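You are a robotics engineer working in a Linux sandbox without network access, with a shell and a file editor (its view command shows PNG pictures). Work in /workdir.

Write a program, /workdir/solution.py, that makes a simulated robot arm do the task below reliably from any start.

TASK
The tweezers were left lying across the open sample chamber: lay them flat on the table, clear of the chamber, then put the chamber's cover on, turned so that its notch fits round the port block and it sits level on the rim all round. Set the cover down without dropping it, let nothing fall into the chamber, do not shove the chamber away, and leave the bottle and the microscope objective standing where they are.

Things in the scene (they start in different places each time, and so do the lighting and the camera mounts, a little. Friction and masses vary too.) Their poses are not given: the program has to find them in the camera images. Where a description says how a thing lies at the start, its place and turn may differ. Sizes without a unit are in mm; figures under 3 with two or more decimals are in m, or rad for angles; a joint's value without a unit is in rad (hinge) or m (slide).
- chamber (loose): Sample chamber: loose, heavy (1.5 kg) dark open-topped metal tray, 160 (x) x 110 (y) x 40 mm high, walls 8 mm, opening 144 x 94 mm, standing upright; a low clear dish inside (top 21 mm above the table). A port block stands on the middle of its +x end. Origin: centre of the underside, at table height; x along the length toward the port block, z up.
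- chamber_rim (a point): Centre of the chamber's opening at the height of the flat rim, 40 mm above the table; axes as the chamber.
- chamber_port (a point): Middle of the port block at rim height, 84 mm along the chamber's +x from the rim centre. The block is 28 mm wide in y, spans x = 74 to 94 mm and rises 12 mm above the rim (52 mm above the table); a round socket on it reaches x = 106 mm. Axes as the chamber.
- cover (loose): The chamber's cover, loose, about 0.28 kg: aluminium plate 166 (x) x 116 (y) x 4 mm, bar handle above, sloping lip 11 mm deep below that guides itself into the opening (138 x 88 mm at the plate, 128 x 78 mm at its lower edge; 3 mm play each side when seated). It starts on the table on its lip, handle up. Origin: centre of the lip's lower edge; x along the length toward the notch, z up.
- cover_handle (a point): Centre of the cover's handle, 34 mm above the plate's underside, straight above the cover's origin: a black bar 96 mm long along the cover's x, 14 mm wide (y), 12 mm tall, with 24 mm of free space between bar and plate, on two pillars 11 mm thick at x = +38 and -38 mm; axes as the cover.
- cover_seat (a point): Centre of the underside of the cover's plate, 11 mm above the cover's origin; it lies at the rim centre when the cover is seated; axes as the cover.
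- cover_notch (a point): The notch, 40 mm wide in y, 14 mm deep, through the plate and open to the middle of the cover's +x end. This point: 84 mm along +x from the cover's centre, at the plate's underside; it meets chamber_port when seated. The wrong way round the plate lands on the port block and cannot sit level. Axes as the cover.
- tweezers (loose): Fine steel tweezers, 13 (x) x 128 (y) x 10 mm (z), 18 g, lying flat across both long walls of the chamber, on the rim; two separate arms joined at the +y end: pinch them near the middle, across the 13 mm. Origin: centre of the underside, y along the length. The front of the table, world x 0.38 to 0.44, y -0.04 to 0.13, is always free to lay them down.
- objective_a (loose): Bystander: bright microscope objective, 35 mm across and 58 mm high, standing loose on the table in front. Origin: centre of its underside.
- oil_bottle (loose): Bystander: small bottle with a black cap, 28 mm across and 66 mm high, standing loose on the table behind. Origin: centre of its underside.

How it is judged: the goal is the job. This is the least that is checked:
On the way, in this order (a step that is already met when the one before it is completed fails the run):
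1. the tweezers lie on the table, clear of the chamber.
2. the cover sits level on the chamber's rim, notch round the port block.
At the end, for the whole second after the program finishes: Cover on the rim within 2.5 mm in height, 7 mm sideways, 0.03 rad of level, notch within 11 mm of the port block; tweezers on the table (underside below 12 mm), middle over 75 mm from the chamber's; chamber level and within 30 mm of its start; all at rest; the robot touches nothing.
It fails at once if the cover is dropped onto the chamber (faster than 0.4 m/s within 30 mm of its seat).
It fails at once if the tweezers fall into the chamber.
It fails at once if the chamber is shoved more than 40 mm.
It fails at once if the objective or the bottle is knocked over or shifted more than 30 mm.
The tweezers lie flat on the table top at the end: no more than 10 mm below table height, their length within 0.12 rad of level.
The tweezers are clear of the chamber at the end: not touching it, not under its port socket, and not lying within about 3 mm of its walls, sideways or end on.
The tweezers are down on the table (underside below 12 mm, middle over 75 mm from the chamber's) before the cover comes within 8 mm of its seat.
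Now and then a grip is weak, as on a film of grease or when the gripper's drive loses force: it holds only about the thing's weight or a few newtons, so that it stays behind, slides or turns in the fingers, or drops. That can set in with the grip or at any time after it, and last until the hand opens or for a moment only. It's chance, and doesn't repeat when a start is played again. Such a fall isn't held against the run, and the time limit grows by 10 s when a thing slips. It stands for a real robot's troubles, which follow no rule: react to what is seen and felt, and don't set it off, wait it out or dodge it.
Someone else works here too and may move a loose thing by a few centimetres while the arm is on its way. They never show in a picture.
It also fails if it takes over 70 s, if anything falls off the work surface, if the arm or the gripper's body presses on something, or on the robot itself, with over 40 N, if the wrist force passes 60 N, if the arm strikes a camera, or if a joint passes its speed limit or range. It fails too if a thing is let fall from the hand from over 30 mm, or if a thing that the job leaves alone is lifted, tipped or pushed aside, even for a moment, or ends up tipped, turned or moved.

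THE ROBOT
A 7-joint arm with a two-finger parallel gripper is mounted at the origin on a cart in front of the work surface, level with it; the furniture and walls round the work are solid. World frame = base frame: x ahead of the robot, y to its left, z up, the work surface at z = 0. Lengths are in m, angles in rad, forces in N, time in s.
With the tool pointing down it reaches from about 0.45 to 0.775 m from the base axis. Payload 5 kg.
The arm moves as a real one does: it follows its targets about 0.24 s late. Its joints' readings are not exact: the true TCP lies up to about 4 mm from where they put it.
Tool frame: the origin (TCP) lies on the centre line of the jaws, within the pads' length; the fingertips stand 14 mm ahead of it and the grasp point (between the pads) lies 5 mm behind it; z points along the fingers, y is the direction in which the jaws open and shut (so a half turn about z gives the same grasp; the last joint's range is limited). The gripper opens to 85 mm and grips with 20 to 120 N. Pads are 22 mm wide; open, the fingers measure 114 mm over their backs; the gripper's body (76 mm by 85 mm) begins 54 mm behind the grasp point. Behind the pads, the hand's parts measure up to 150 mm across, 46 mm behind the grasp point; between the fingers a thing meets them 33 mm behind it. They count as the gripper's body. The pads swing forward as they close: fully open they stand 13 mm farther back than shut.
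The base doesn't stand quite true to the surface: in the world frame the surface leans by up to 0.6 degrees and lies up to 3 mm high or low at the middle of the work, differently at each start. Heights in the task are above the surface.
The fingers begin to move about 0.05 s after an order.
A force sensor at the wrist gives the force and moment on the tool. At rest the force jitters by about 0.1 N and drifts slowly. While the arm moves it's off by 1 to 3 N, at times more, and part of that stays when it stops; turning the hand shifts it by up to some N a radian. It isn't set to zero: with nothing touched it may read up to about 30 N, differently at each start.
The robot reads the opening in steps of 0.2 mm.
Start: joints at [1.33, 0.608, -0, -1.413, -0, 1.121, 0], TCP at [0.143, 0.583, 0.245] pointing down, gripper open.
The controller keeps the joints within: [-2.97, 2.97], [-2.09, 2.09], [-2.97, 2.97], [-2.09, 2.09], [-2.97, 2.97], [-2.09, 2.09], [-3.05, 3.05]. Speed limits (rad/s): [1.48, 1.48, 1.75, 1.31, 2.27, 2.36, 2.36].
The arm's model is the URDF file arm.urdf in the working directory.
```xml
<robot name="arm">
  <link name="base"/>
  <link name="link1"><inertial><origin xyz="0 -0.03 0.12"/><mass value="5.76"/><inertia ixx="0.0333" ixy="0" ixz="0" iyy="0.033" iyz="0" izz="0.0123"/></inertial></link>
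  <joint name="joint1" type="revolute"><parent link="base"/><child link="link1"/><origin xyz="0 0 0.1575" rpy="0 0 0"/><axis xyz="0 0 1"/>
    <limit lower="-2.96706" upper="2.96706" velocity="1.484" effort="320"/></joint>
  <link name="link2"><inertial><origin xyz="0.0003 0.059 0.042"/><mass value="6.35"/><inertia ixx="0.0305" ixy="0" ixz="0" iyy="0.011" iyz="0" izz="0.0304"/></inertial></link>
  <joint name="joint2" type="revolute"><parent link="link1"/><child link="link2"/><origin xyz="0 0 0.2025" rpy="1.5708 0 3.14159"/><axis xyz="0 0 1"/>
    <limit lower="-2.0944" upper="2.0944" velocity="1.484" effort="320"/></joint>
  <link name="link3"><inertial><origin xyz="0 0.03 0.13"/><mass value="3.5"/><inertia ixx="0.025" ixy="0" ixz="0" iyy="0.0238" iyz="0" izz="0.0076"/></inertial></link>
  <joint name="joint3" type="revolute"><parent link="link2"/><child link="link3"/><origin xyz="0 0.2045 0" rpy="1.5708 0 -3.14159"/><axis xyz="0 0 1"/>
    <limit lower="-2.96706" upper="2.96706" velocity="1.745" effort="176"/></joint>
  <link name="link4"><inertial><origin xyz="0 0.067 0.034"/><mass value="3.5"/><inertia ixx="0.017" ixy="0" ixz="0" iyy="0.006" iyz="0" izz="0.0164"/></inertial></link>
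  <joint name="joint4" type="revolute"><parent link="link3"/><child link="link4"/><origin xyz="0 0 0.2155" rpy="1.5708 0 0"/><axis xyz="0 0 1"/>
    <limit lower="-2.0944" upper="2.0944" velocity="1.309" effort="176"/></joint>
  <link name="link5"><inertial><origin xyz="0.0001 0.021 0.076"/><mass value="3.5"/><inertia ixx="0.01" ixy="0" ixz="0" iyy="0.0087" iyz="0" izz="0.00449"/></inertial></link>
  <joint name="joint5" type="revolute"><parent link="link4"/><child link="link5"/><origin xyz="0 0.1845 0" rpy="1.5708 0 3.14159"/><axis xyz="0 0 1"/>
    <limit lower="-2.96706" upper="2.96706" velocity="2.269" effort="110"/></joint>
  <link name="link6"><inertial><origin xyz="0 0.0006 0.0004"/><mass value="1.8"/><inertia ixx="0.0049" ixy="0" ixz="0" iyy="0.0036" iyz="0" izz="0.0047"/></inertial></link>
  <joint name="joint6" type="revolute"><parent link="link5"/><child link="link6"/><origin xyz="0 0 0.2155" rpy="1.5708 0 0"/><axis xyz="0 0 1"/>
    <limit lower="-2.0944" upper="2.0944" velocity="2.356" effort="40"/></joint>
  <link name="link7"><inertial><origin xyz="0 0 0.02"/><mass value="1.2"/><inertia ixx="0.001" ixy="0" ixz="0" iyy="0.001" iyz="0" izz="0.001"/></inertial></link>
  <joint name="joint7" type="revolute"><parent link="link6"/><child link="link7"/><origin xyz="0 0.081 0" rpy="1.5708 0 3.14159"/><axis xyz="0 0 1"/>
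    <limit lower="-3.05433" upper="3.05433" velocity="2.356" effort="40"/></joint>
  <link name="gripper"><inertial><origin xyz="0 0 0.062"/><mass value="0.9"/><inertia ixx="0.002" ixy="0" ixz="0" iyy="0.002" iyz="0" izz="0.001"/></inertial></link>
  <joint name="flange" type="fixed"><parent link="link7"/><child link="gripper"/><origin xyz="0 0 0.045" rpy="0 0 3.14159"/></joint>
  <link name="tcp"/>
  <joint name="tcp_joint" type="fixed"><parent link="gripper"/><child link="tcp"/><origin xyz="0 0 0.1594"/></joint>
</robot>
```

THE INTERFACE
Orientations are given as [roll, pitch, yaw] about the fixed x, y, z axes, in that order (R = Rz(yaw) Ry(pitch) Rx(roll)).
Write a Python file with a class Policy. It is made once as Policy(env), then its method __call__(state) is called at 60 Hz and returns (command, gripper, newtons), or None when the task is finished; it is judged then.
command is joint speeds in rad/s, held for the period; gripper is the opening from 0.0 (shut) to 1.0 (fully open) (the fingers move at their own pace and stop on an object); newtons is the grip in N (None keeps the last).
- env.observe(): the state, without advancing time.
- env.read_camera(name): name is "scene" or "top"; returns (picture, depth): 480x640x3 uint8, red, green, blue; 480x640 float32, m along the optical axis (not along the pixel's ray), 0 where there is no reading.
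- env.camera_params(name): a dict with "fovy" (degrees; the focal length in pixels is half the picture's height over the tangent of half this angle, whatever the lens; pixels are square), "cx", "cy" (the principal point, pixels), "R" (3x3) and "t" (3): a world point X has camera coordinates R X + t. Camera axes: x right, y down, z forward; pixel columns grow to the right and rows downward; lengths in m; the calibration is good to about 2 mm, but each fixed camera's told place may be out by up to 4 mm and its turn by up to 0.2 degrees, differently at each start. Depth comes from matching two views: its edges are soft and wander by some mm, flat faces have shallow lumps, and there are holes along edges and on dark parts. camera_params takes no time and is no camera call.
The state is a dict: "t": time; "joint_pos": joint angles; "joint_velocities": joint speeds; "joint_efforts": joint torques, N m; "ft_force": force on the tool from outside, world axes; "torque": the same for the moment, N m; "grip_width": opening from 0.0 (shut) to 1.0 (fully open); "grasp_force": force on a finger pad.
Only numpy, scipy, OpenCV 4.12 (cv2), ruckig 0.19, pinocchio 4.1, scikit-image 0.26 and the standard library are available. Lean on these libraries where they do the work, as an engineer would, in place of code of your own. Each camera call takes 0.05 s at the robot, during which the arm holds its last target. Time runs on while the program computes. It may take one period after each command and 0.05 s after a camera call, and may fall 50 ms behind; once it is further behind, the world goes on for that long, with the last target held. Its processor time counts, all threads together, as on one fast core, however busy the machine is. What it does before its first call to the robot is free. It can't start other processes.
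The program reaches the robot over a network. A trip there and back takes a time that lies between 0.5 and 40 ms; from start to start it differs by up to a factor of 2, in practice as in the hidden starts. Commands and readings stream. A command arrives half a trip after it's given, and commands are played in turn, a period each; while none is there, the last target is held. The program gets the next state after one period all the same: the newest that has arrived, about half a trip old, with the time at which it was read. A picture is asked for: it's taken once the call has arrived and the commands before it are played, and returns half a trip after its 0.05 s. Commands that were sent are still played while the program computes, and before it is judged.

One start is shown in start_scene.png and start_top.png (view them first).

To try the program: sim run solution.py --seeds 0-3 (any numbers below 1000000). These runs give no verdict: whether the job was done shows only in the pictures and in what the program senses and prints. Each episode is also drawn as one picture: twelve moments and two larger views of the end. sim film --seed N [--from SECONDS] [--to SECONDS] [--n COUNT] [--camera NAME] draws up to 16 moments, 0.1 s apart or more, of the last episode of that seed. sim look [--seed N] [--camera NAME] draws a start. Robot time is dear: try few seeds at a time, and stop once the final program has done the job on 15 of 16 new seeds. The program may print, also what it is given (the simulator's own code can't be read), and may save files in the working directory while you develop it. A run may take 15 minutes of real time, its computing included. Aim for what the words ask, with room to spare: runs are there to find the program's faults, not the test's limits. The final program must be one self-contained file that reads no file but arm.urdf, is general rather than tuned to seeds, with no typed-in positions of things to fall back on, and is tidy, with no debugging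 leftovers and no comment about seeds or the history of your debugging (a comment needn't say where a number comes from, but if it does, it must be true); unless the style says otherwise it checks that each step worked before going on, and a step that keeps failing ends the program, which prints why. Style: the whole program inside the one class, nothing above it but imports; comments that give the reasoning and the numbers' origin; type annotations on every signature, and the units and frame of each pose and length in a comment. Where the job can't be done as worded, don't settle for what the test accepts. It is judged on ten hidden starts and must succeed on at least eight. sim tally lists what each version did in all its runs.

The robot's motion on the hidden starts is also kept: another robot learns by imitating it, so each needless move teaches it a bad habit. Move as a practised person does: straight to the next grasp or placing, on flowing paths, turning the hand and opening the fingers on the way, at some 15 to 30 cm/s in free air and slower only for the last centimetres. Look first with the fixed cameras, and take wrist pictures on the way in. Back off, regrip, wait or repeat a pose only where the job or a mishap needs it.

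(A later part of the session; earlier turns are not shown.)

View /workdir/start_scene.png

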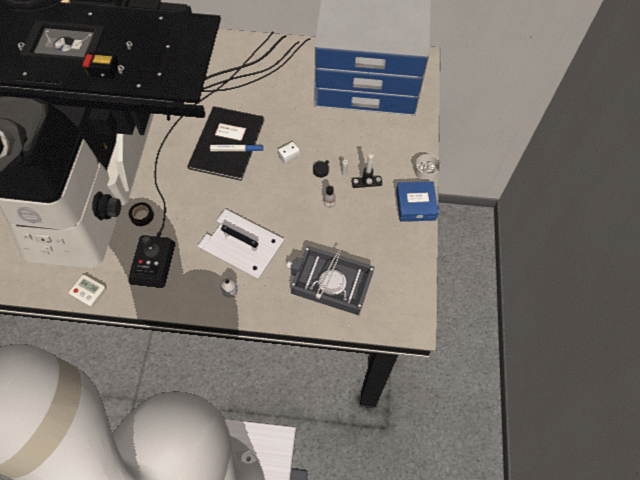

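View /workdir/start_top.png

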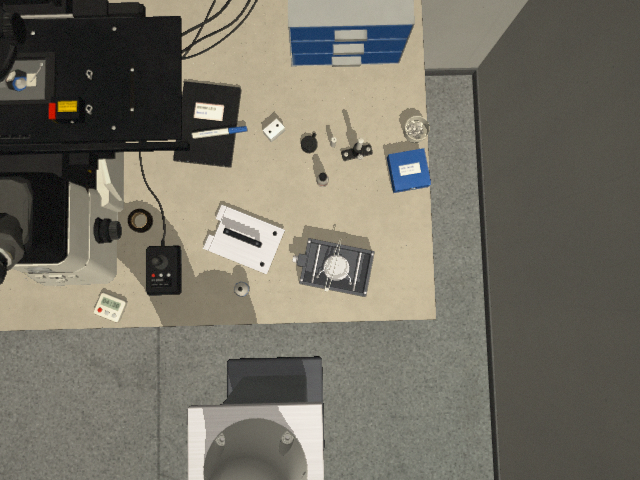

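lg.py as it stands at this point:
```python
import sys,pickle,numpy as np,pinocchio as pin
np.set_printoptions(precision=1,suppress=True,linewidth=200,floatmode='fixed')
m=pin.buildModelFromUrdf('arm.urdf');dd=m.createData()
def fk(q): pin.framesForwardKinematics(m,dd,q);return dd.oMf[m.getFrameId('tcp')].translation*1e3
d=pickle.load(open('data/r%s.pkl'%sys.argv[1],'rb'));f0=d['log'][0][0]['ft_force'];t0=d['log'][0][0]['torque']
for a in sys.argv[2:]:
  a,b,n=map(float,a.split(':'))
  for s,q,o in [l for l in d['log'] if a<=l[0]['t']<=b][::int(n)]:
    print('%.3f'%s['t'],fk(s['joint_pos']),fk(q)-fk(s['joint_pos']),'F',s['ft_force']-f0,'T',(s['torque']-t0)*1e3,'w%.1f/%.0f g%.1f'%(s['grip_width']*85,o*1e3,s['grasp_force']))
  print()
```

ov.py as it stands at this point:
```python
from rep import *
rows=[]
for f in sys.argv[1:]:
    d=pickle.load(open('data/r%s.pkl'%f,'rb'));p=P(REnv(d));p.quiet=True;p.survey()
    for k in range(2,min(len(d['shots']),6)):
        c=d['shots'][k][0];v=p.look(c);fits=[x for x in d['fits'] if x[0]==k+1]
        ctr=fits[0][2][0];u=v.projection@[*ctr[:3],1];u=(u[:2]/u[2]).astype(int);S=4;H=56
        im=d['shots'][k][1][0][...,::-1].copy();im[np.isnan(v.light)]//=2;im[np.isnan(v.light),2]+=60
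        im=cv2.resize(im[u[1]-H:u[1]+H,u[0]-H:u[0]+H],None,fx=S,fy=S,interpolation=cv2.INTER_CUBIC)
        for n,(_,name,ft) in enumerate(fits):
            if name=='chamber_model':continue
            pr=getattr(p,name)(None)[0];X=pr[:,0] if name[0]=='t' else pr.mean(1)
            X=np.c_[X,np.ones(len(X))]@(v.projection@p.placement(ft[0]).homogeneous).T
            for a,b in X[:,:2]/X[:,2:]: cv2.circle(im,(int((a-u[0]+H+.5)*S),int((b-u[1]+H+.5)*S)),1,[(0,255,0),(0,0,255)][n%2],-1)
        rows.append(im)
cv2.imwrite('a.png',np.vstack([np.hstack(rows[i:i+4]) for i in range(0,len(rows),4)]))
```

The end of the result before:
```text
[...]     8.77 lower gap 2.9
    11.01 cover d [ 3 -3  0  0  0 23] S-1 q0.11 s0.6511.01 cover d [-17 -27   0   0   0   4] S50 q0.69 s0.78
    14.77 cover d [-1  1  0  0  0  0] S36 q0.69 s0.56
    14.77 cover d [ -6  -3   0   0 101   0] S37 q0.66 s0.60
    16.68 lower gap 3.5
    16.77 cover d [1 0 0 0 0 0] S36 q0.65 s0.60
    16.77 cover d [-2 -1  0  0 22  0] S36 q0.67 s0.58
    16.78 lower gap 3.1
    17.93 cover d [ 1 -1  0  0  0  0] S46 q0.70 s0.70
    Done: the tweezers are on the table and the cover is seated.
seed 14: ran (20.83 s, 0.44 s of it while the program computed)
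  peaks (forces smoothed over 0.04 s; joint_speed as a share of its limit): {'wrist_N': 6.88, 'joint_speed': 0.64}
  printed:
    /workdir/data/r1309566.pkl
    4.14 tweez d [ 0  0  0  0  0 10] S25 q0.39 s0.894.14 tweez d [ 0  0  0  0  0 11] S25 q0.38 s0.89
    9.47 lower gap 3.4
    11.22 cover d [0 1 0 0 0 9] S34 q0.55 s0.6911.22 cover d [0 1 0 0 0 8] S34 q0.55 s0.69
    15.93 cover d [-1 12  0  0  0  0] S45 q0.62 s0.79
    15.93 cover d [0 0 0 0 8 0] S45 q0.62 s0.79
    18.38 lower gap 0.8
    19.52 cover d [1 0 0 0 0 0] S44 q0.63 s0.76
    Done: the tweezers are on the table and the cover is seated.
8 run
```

```bash
cd /workdir; python lg.py 1349274 4.9:6:6 8.2:9.6:3; python lg.py 1344301 16.3:17.1:2;  python lg.py 1309566 12:14:6; sim film --seed 8 --from 4.2 --to 6.86 --n 12 --camera scene; python ov.py 1325815 1349274 1309566
```

```bash
cd /workdir; cp pics/film_*_8.png b.png; ls pics
```

View /workdir/b.png

View /workdir/a.png

```text
4.908 [ 568.7 -248.4  121.0] [ -0.4  -0.1 -44.1] F [ 0.1 -0.3  0.2] T [156.1 -21.3  54.4] w45.0/45 g0.0
5.008 [ 568.8 -248.4  106.0] [ -0.4  -0.1 -42.4] F [ 0.3 -0.2  0.2] T [155.0 -20.8  66.2] w45.0/45 g0.0
5.108 [ 568.8 -248.4   90.6] [ -0.4  -0.1 -33.2] F [-0.3 -0.7 -0.4] T [155.5 -11.4  62.0] w45.0/45 g0.0
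5.208 [ 568.7 -248.4   76.9] [ -0.3  -0.1 -20.2] F [-0.1 -0.3 -1.1] T [154.5 -20.2  64.3] w45.0/45 g0.0
5.308 [ 568.5 -248.4   67.3] [ -0.2  -0.1 -10.5] F [-0.3 -0.4 -0.7] T [144.1 -25.1  62.6] w45.0/45 g0.0
5.408 [ 568.4 -248.5   61.9] [-0.1 -0.1 -5.1] F [ 0.1 -0.3 -0.5] T [162.7  -9.3  70.0] w45.0/45 g0.0
5.508 [ 568.4 -248.5   59.2] [-0.0 -0.0 -2.4] F [ 0.1 -0.4 -0.0] T [157.5 -15.3  66.6] w45.0/0 g0.0
5.608 [ 568.4 -248.5   57.9] [-0.0 -0.0 -1.1] F [ 0.2 -0.6 -0.4] T [158.8  -7.8  69.9] w31.7/0 g0.0
5.708 [ 568.4 -248.6   57.3] [-0.0  0.0 -0.5] F [ 0.3 -0.5 -0.2] T [163.0 -20.0  64.1] w16.8/0 g0.0
5.808 [ 568.4 -248.6   57.0] [-0.0  0.0 -0.3] F [-0.6  0.0  3.9] T [263.9 160.2  74.0] w10.7/0 g26.7
5.908 [ 568.4 -248.6   57.0] [-0.1  0.0  0.7] F [-1.0  0.2  5.6] T [315.8 261.4  72.7] w10.7/0 g26.9

8.208 [423.1  49.8  55.6] [ -1.1   0.2 -33.5] F [-0.1  0.8 -0.5] T [ 94.1 -22.7 -41.1] w10.7/0 g26.2
8.258 [422.8  50.2  48.3] [ -0.8  -0.2 -26.8] F [ 0.1 -0.4 -0.6] T [105.6 -18.7 -42.6] w10.7/0 g26.2
8.308 [422.6  50.4  41.7] [ -0.6  -0.4 -20.3] F [-0.1 -0.3 -0.9] T [ 97.6 -23.9 -33.1] w10.7/0 g26.2
8.358 [422.4  50.4  36.3] [ -0.4  -0.4 -15.3] F [-0.2 -0.1 -1.1] T [ 85.3 -32.3 -36.7] w10.7/0 g26.2
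8.408 [422.3  50.4  32.0] [ -0.3  -0.4 -11.5] F [-0.0 -0.2 -0.6] T [ 92.9  -7.0 -35.1] w10.7/0 g26.2
8.458 [422.2  50.3  28.8] [-0.2 -0.3 -8.4] F [-0.2  1.0  2.9] T [183.9 -44.1 -33.2] w10.7/0 g26.6
8.508 [422.3  50.3  26.6] [-0.3 -0.3 -6.4] F [0.3 1.1 6.1] T [  33.5 -148.4  -22.7] w10.7/0 g26.4
8.558 [422.3  50.2  24.8] [-0.3 -0.2 -4.8] F [-0.2  1.6  6.6] T [ 150.3 -110.3  -33.7] w10.7/0 g26.5
8.608 [422.2  50.2  23.6] [0.0 0.1 0.7] F [-4.3  3.6 28.5] T [508.8 768.4 -88.6] w10.7/0 g29.2
8.658 [422.2  50.3  22.7] [0.1 0.9 1.6] F [-4.4  1.6 23.8] T [ 219.4  778.2 -136.2] w10.7/0 g29.0
8.708 [422.1  50.2  22.4] [0.0 3.0 1.9] F [-2.1  0.7 12.9] T [ 151.9  335.8 -129.1] w10.7/0 g27.8
8.758 [422.2  50.2  22.6] [-0.1  5.4  1.7] F [-1.4 -0.2 14.4] T [-61.6 212.7 -91.6] w10.7/0 g27.8
8.808 [422.4  50.4  23.1] [-0.3  7.6  1.3] F [-1.5 -2.3 16.9] T [-551.0  178.1  -63.3] w10.7/0 g28.0
8.858 [422.4  51.0  23.5] [-0.4  8.5  0.9] F [-1.5 -2.2 17.3] T [-582.8  137.5  -78.4] w10.7/0 g28.0
8.908 [422.4  52.1  23.8] [-0.4  7.9  0.6] F [-1.4 -1.5 10.3] T [-357.4  157.7 -102.3] w10.7/0 g27.2
8.958 [422.3  53.6  23.9] [-0.3  6.4  0.4] F [-1.1 -0.4  3.9] T [-59.9 109.2 -60.0] w10.7/0 g26.4
9.008 [422.2  55.1  24.0] [-0.2  4.9  0.1] F [-0.8 -0.2  2.6] T [-12.7  76.2 -53.3] w10.7/0 g26.3
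9.058 [422.1  56.4  24.1] [-0.1  3.6 -0.6] F [-0.3  0.4  2.0] T [ 12.5  45.0 -51.7] w10.7/0 g26.2
9.108 [422.1  57.4  24.2] [-0.1  2.6 -1.3] F [-0.4  0.0  1.3] T [ 54.4  36.2 -50.9] w10.7/0 g26.2
9.158 [422.1  58.2  24.1] [-0.1  1.8 -1.9] F [-0.2 -0.1  0.9] T [ 68.0  22.5 -50.6] w10.7/0 g26.1
9.208 [422.1  58.7  24.0] [-0.1  1.3 -2.3] F [-0.3 -0.1  1.4] T [ 55.6  22.3 -39.4] w10.7/0 g26.1
9.258 [422.0  59.1  23.7] [-0.0  0.9 -2.6] F [-0.2 -0.2  1.4] T [ 40.6  21.7 -39.8] w10.7/0 g26.1
9.308 [422.0  59.4  23.4] [-0.0  0.6 -2.8] F [-0.2 -0.1  2.0] T [ 21.5  45.3 -49.4] w10.7/0 g26.2
9.358 [422.1  59.6  23.0] [-0.0 -0.0  0.1] F [-1.1 -0.8  8.8] T [-159.6  192.0  -51.2] w10.7/25 g27.0
9.408 [422.1  59.7  22.6] [-0.1 -0.1  0.5] F [-3.0 -2.0 18.8] T [-447.1  520.0  -85.0] w10.7/25 g28.2
9.458 [422.1  59.7  22.3] [-0.1 -0.2  0.8] F [-0.7 -0.1 -0.1] T [123.0  17.3 -28.4] w14.2/25 g0.0
9.508 [422.0  59.7  22.2] [ 0.0 -0.2  0.9] F [-0.3 -0.5  0.2] T [102.6  -8.8 -22.0] w21.4/25 g0.0
9.558 [422.0  59.7  22.4] [ 0.0 -0.1  1.1] F [ 0.0 -0.4  0.3] T [101.1 -21.0 -25.2] w24.9/25 g0.0

16.308 [ 515.7 -135.7   77.9] [ 0.1 -0.0 -3.4] F [ 1.0  1.4 -3.6] T [ 175.0  173.9 -571.8] w13.3/0 g25.1
16.342 [ 515.8 -135.7   77.5] [ 0.1 -0.0 -3.5] F [ 1.0  1.3 -3.3] T [ 174.6  179.8 -560.4] w13.3/0 g25.1
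16.375 [ 515.8 -135.7   77.1] [ 0.1 -0.0 -3.5] F [ 1.2  1.5 -3.1] T [ 168.4  185.0 -560.2] w13.3/0 g25.1
16.408 [ 515.8 -135.7   76.7] [ 0.1 -0.0 -3.4] F [ 1.1  1.3 -3.2] T [ 168.4  174.1 -569.1] w13.3/0 g25.1
16.442 [ 515.7 -135.7   76.3] [ 0.1 -0.0 -3.4] F [ 1.2  1.4 -3.0] T [ 159.7  175.2 -568.7] w13.3/0 g25.1
16.475 [ 515.7 -135.7   75.9] [ 0.1 -0.0 -3.4] F [ 1.2  1.5 -3.2] T [ 171.9  180.8 -568.6] w13.3/0 g25.1
16.508 [ 515.7 -135.7   75.5] [ 0.1 -0.0 -3.3] F [ 1.1  1.7 -3.1] T [ 173.4  171.5 -565.7] w13.3/0 g25.1
16.542 [ 515.7 -135.7   75.1] [ 0.1 -0.0 -3.0] F [ 1.1  1.5 -3.3] T [ 167.2  175.6 -565.9] w13.3/0 g25.1
16.575 [ 515.7 -135.7   74.7] [ 0.1 -0.1 -2.7] F [ 1.3  1.3 -3.1] T [ 170.1  180.4 -566.9] w13.3/0 g25.1
16.608 [ 515.7 -135.7   74.3] [ 0.1 -0.0 -2.4] F [ 1.2  1.4 -3.4] T [ 171.0  173.7 -568.8] w13.3/0 g25.1
16.642 [ 515.7 -135.7   73.9] [ 0.1 -0.0 -2.2] F [ 1.2  1.3 -2.9] T [ 181.6  189.6 -566.8] w13.3/0 g25.1
16.675 [ 515.7 -135.7   73.6] [ 0.0 -0.0 -0.0] F [ 1.4  1.2 -1.1] T [ 187.1  159.4 -577.1] w13.3/0 g25.3
16.800 [ 515.9 -135.8   73.2] [-0.0  0.0  0.0] F [-6.7  3.6 35.8] T [ 745.1 1856.6 -565.9] w13.3/45 g30.0
16.833 [ 516.0 -135.8   73.1] [-0.1  0.0  0.1] F [-8.1  3.9 40.8] T [ 809.6 2079.5 -567.0] w13.3/45 g30.7
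16.867 [ 516.0 -135.8   73.1] [-0.2  0.1  0.1] F [-8.6  4.1 43.5] T [ 847.9 2191.9 -568.6] w13.3/45 g31.1
16.900 [ 516.1 -135.9   73.0] [-0.2  0.1  0.2] F [ 0.9  1.5 -1.3] T [ 178.3  217.5 -565.7] w15.8/45 g0.0
16.933 [ 516.0 -135.8   72.7] [-0.1  0.0  0.5] F [ 1.4  1.4 -0.4] T [ 171.9  192.9 -568.0] w20.5/45 g0.0
16.967 [ 515.9 -135.8   72.6] [-0.0  0.0  0.7] F [ 1.4  1.3 -0.0] T [ 163.4  186.5 -563.1] w25.4/45 g0.0
17.000 [ 515.8 -135.8   72.7] [ 0.0 -0.0  1.1] F [1.4 1.4 0.2] T [ 166.8  179.7 -560.5] w30.3/45 g0.0
17.033 [ 515.8 -135.8   72.7] [ 0.0 -0.0  2.1] F [ 1.6  1.4 -0.0] T [ 163.5  183.4 -567.7] w35.2/45 g0.0
17.067 [ 515.8 -135.8   72.8] [ 0.0 -0.0  3.8] F [ 1.5  1.4 -0.0] T [ 163.0  174.5 -569.5] w40.3/45 g0.0
17.100 [ 515.8 -135.8   72.9] [0.0 0.0 6.4] F [ 1.3  1.4 -0.1] T [ 162.9  163.8 -566.4] w44.3/45 g0.0

12.000 [599.2  39.8  58.4] [ -0.1  -0.2 -19.1] F [-0.1 -0.0 -0.3] T [14.6 10.1 10.5] w59.9/60 g0.0
12.100 [599.1  39.8  49.4] [ -0.0  -0.2 -10.1] F [-0.3  0.1 -0.8] T [17.6  6.5 10.8] w59.9/60 g0.0
12.200 [599.1  39.7  44.2] [ 0.0 -0.1 -4.9] F [ 0.0  0.1 -0.7] T [14.3  7.6 13.7] w59.9/0 g0.0
12.300 [599.1  39.7  41.6] [ 0.0 -0.1 -2.3] F [ 0.3  0.2 -0.2] T [ 8.5 -1.2 15.9] w58.7/0 g0.0
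12.400 [599.1  39.6  40.4] [ 0.0 -0.0 -1.1] F [-0.2  0.1 -0.2] T [16.3  8.1 16.9] w44.3/0 g0.0
12.500 [599.1  39.6  39.8] [ 0.0 -0.0 -0.5] F [ 0.1  0.0 -0.2] T [23.0 10.8 15.1] w29.4/0 g0.0
12.600 [599.1  39.6  39.5] [ 0.0 -0.0 -0.2] F [0.1 0.1 0.0] T [12.5 13.6 10.4] w14.4/0 g0.0
12.700 [599.2  39.6  39.6] [-0.1 -0.0 -0.2] F [-1.3  0.1  5.8] T [  5.6 306.6  90.5] w13.3/0 g28.0
12.800 [599.2  39.6  39.5] [-0.1 -0.0  2.1] F [-1.8  0.0  6.8] T [-26.4 390.7  86.4] w13.3/0 g28.1
12.900 [599.1  39.6  39.7] [-0.0 -0.0 11.8] F [ 0.4  0.1 -1.8] T [ -3.8 -34.2  39.7] w13.3/0 g27.0
13.000 [598.9  39.7  41.4] [ 0.2 -0.1 27.9] F [-0.1  0.3 -4.6] T [17.7  9.4 11.4] w13.3/0 g26.8
13.100 [598.9  39.7  47.7] [ 0.2 -0.1 42.7] F [-0.0  0.5 -5.0] T [22.8  8.1  6.4] w13.3/0 g26.8
13.200 [599.0  39.8  59.8] [ 0.1 -0.2 48.9] F [ 0.0  0.5 -4.5] T [24.0  6.4  8.2] w13.3/0 g26.8
13.300 [599.3  39.9  76.0] [-0.1 -1.4 43.2] F [ 0.1 -0.2 -3.7] T [21.9  0.7 10.6] w13.3/0 g26.8
13.400 [599.5  39.9  92.6] [ 0.1 -6.0 29.4] F [-0.4 -0.1 -3.0] T [39.7 -7.2 15.2] w13.3/0 g26.8
13.500 [599.6  38.9 105.8] [  0.8 -13.8  16.3] F [-0.2  0.3 -2.1] T [69.7  6.3 16.5] w13.3/0 g26.8
13.600 [599.7  35.8 113.9] [  1.7 -22.9   8.2] F [ 0.3  0.7 -2.4] T [82.7  5.5 12.9] w13.3/0 g26.9
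13.700 [600.1  29.7 118.1] [  2.4 -29.9   4.0] F [ 0.1  0.5 -3.4] T [76.5  7.7  5.1] w13.3/0 g26.9
13.800 [600.8  20.5 120.1] [  2.8 -33.9   1.9] F [ 0.2  0.3 -3.5] T [ 39.1   0.2 -29.5] w13.3/0 g26.8
13.900 [601.8   9.5 121.1] [  2.9 -35.9   1.0] F [ 0.4  0.4 -3.5] T [ 22.4   0.5 -43.5] w13.3/0 g26.8
14.000 [602.9  -2.7 121.6] [  3.0 -36.9   0.5] F [ 0.3  0.6 -3.6] T [ -3.2   3.8 -60.7] w13.3/0 g26.8

picture: /workdir/pics/part_1_8.png
```

```text
film_11_0.png
film_11_1.png
film_11_2.png
film_15_0.png
film_15_1.png
film_15_2.png
film_15_3.png
film_19_3.png
film_19_4.png
film_19_5.png
film_19_6.png
film_27_10.png
film_27_11.png
film_27_12.png
film_27_13.png
film_27_14.png
film_27_7.png
film_27_8.png
film_27_9.png
part_0_3.png
part_1_8.png
```

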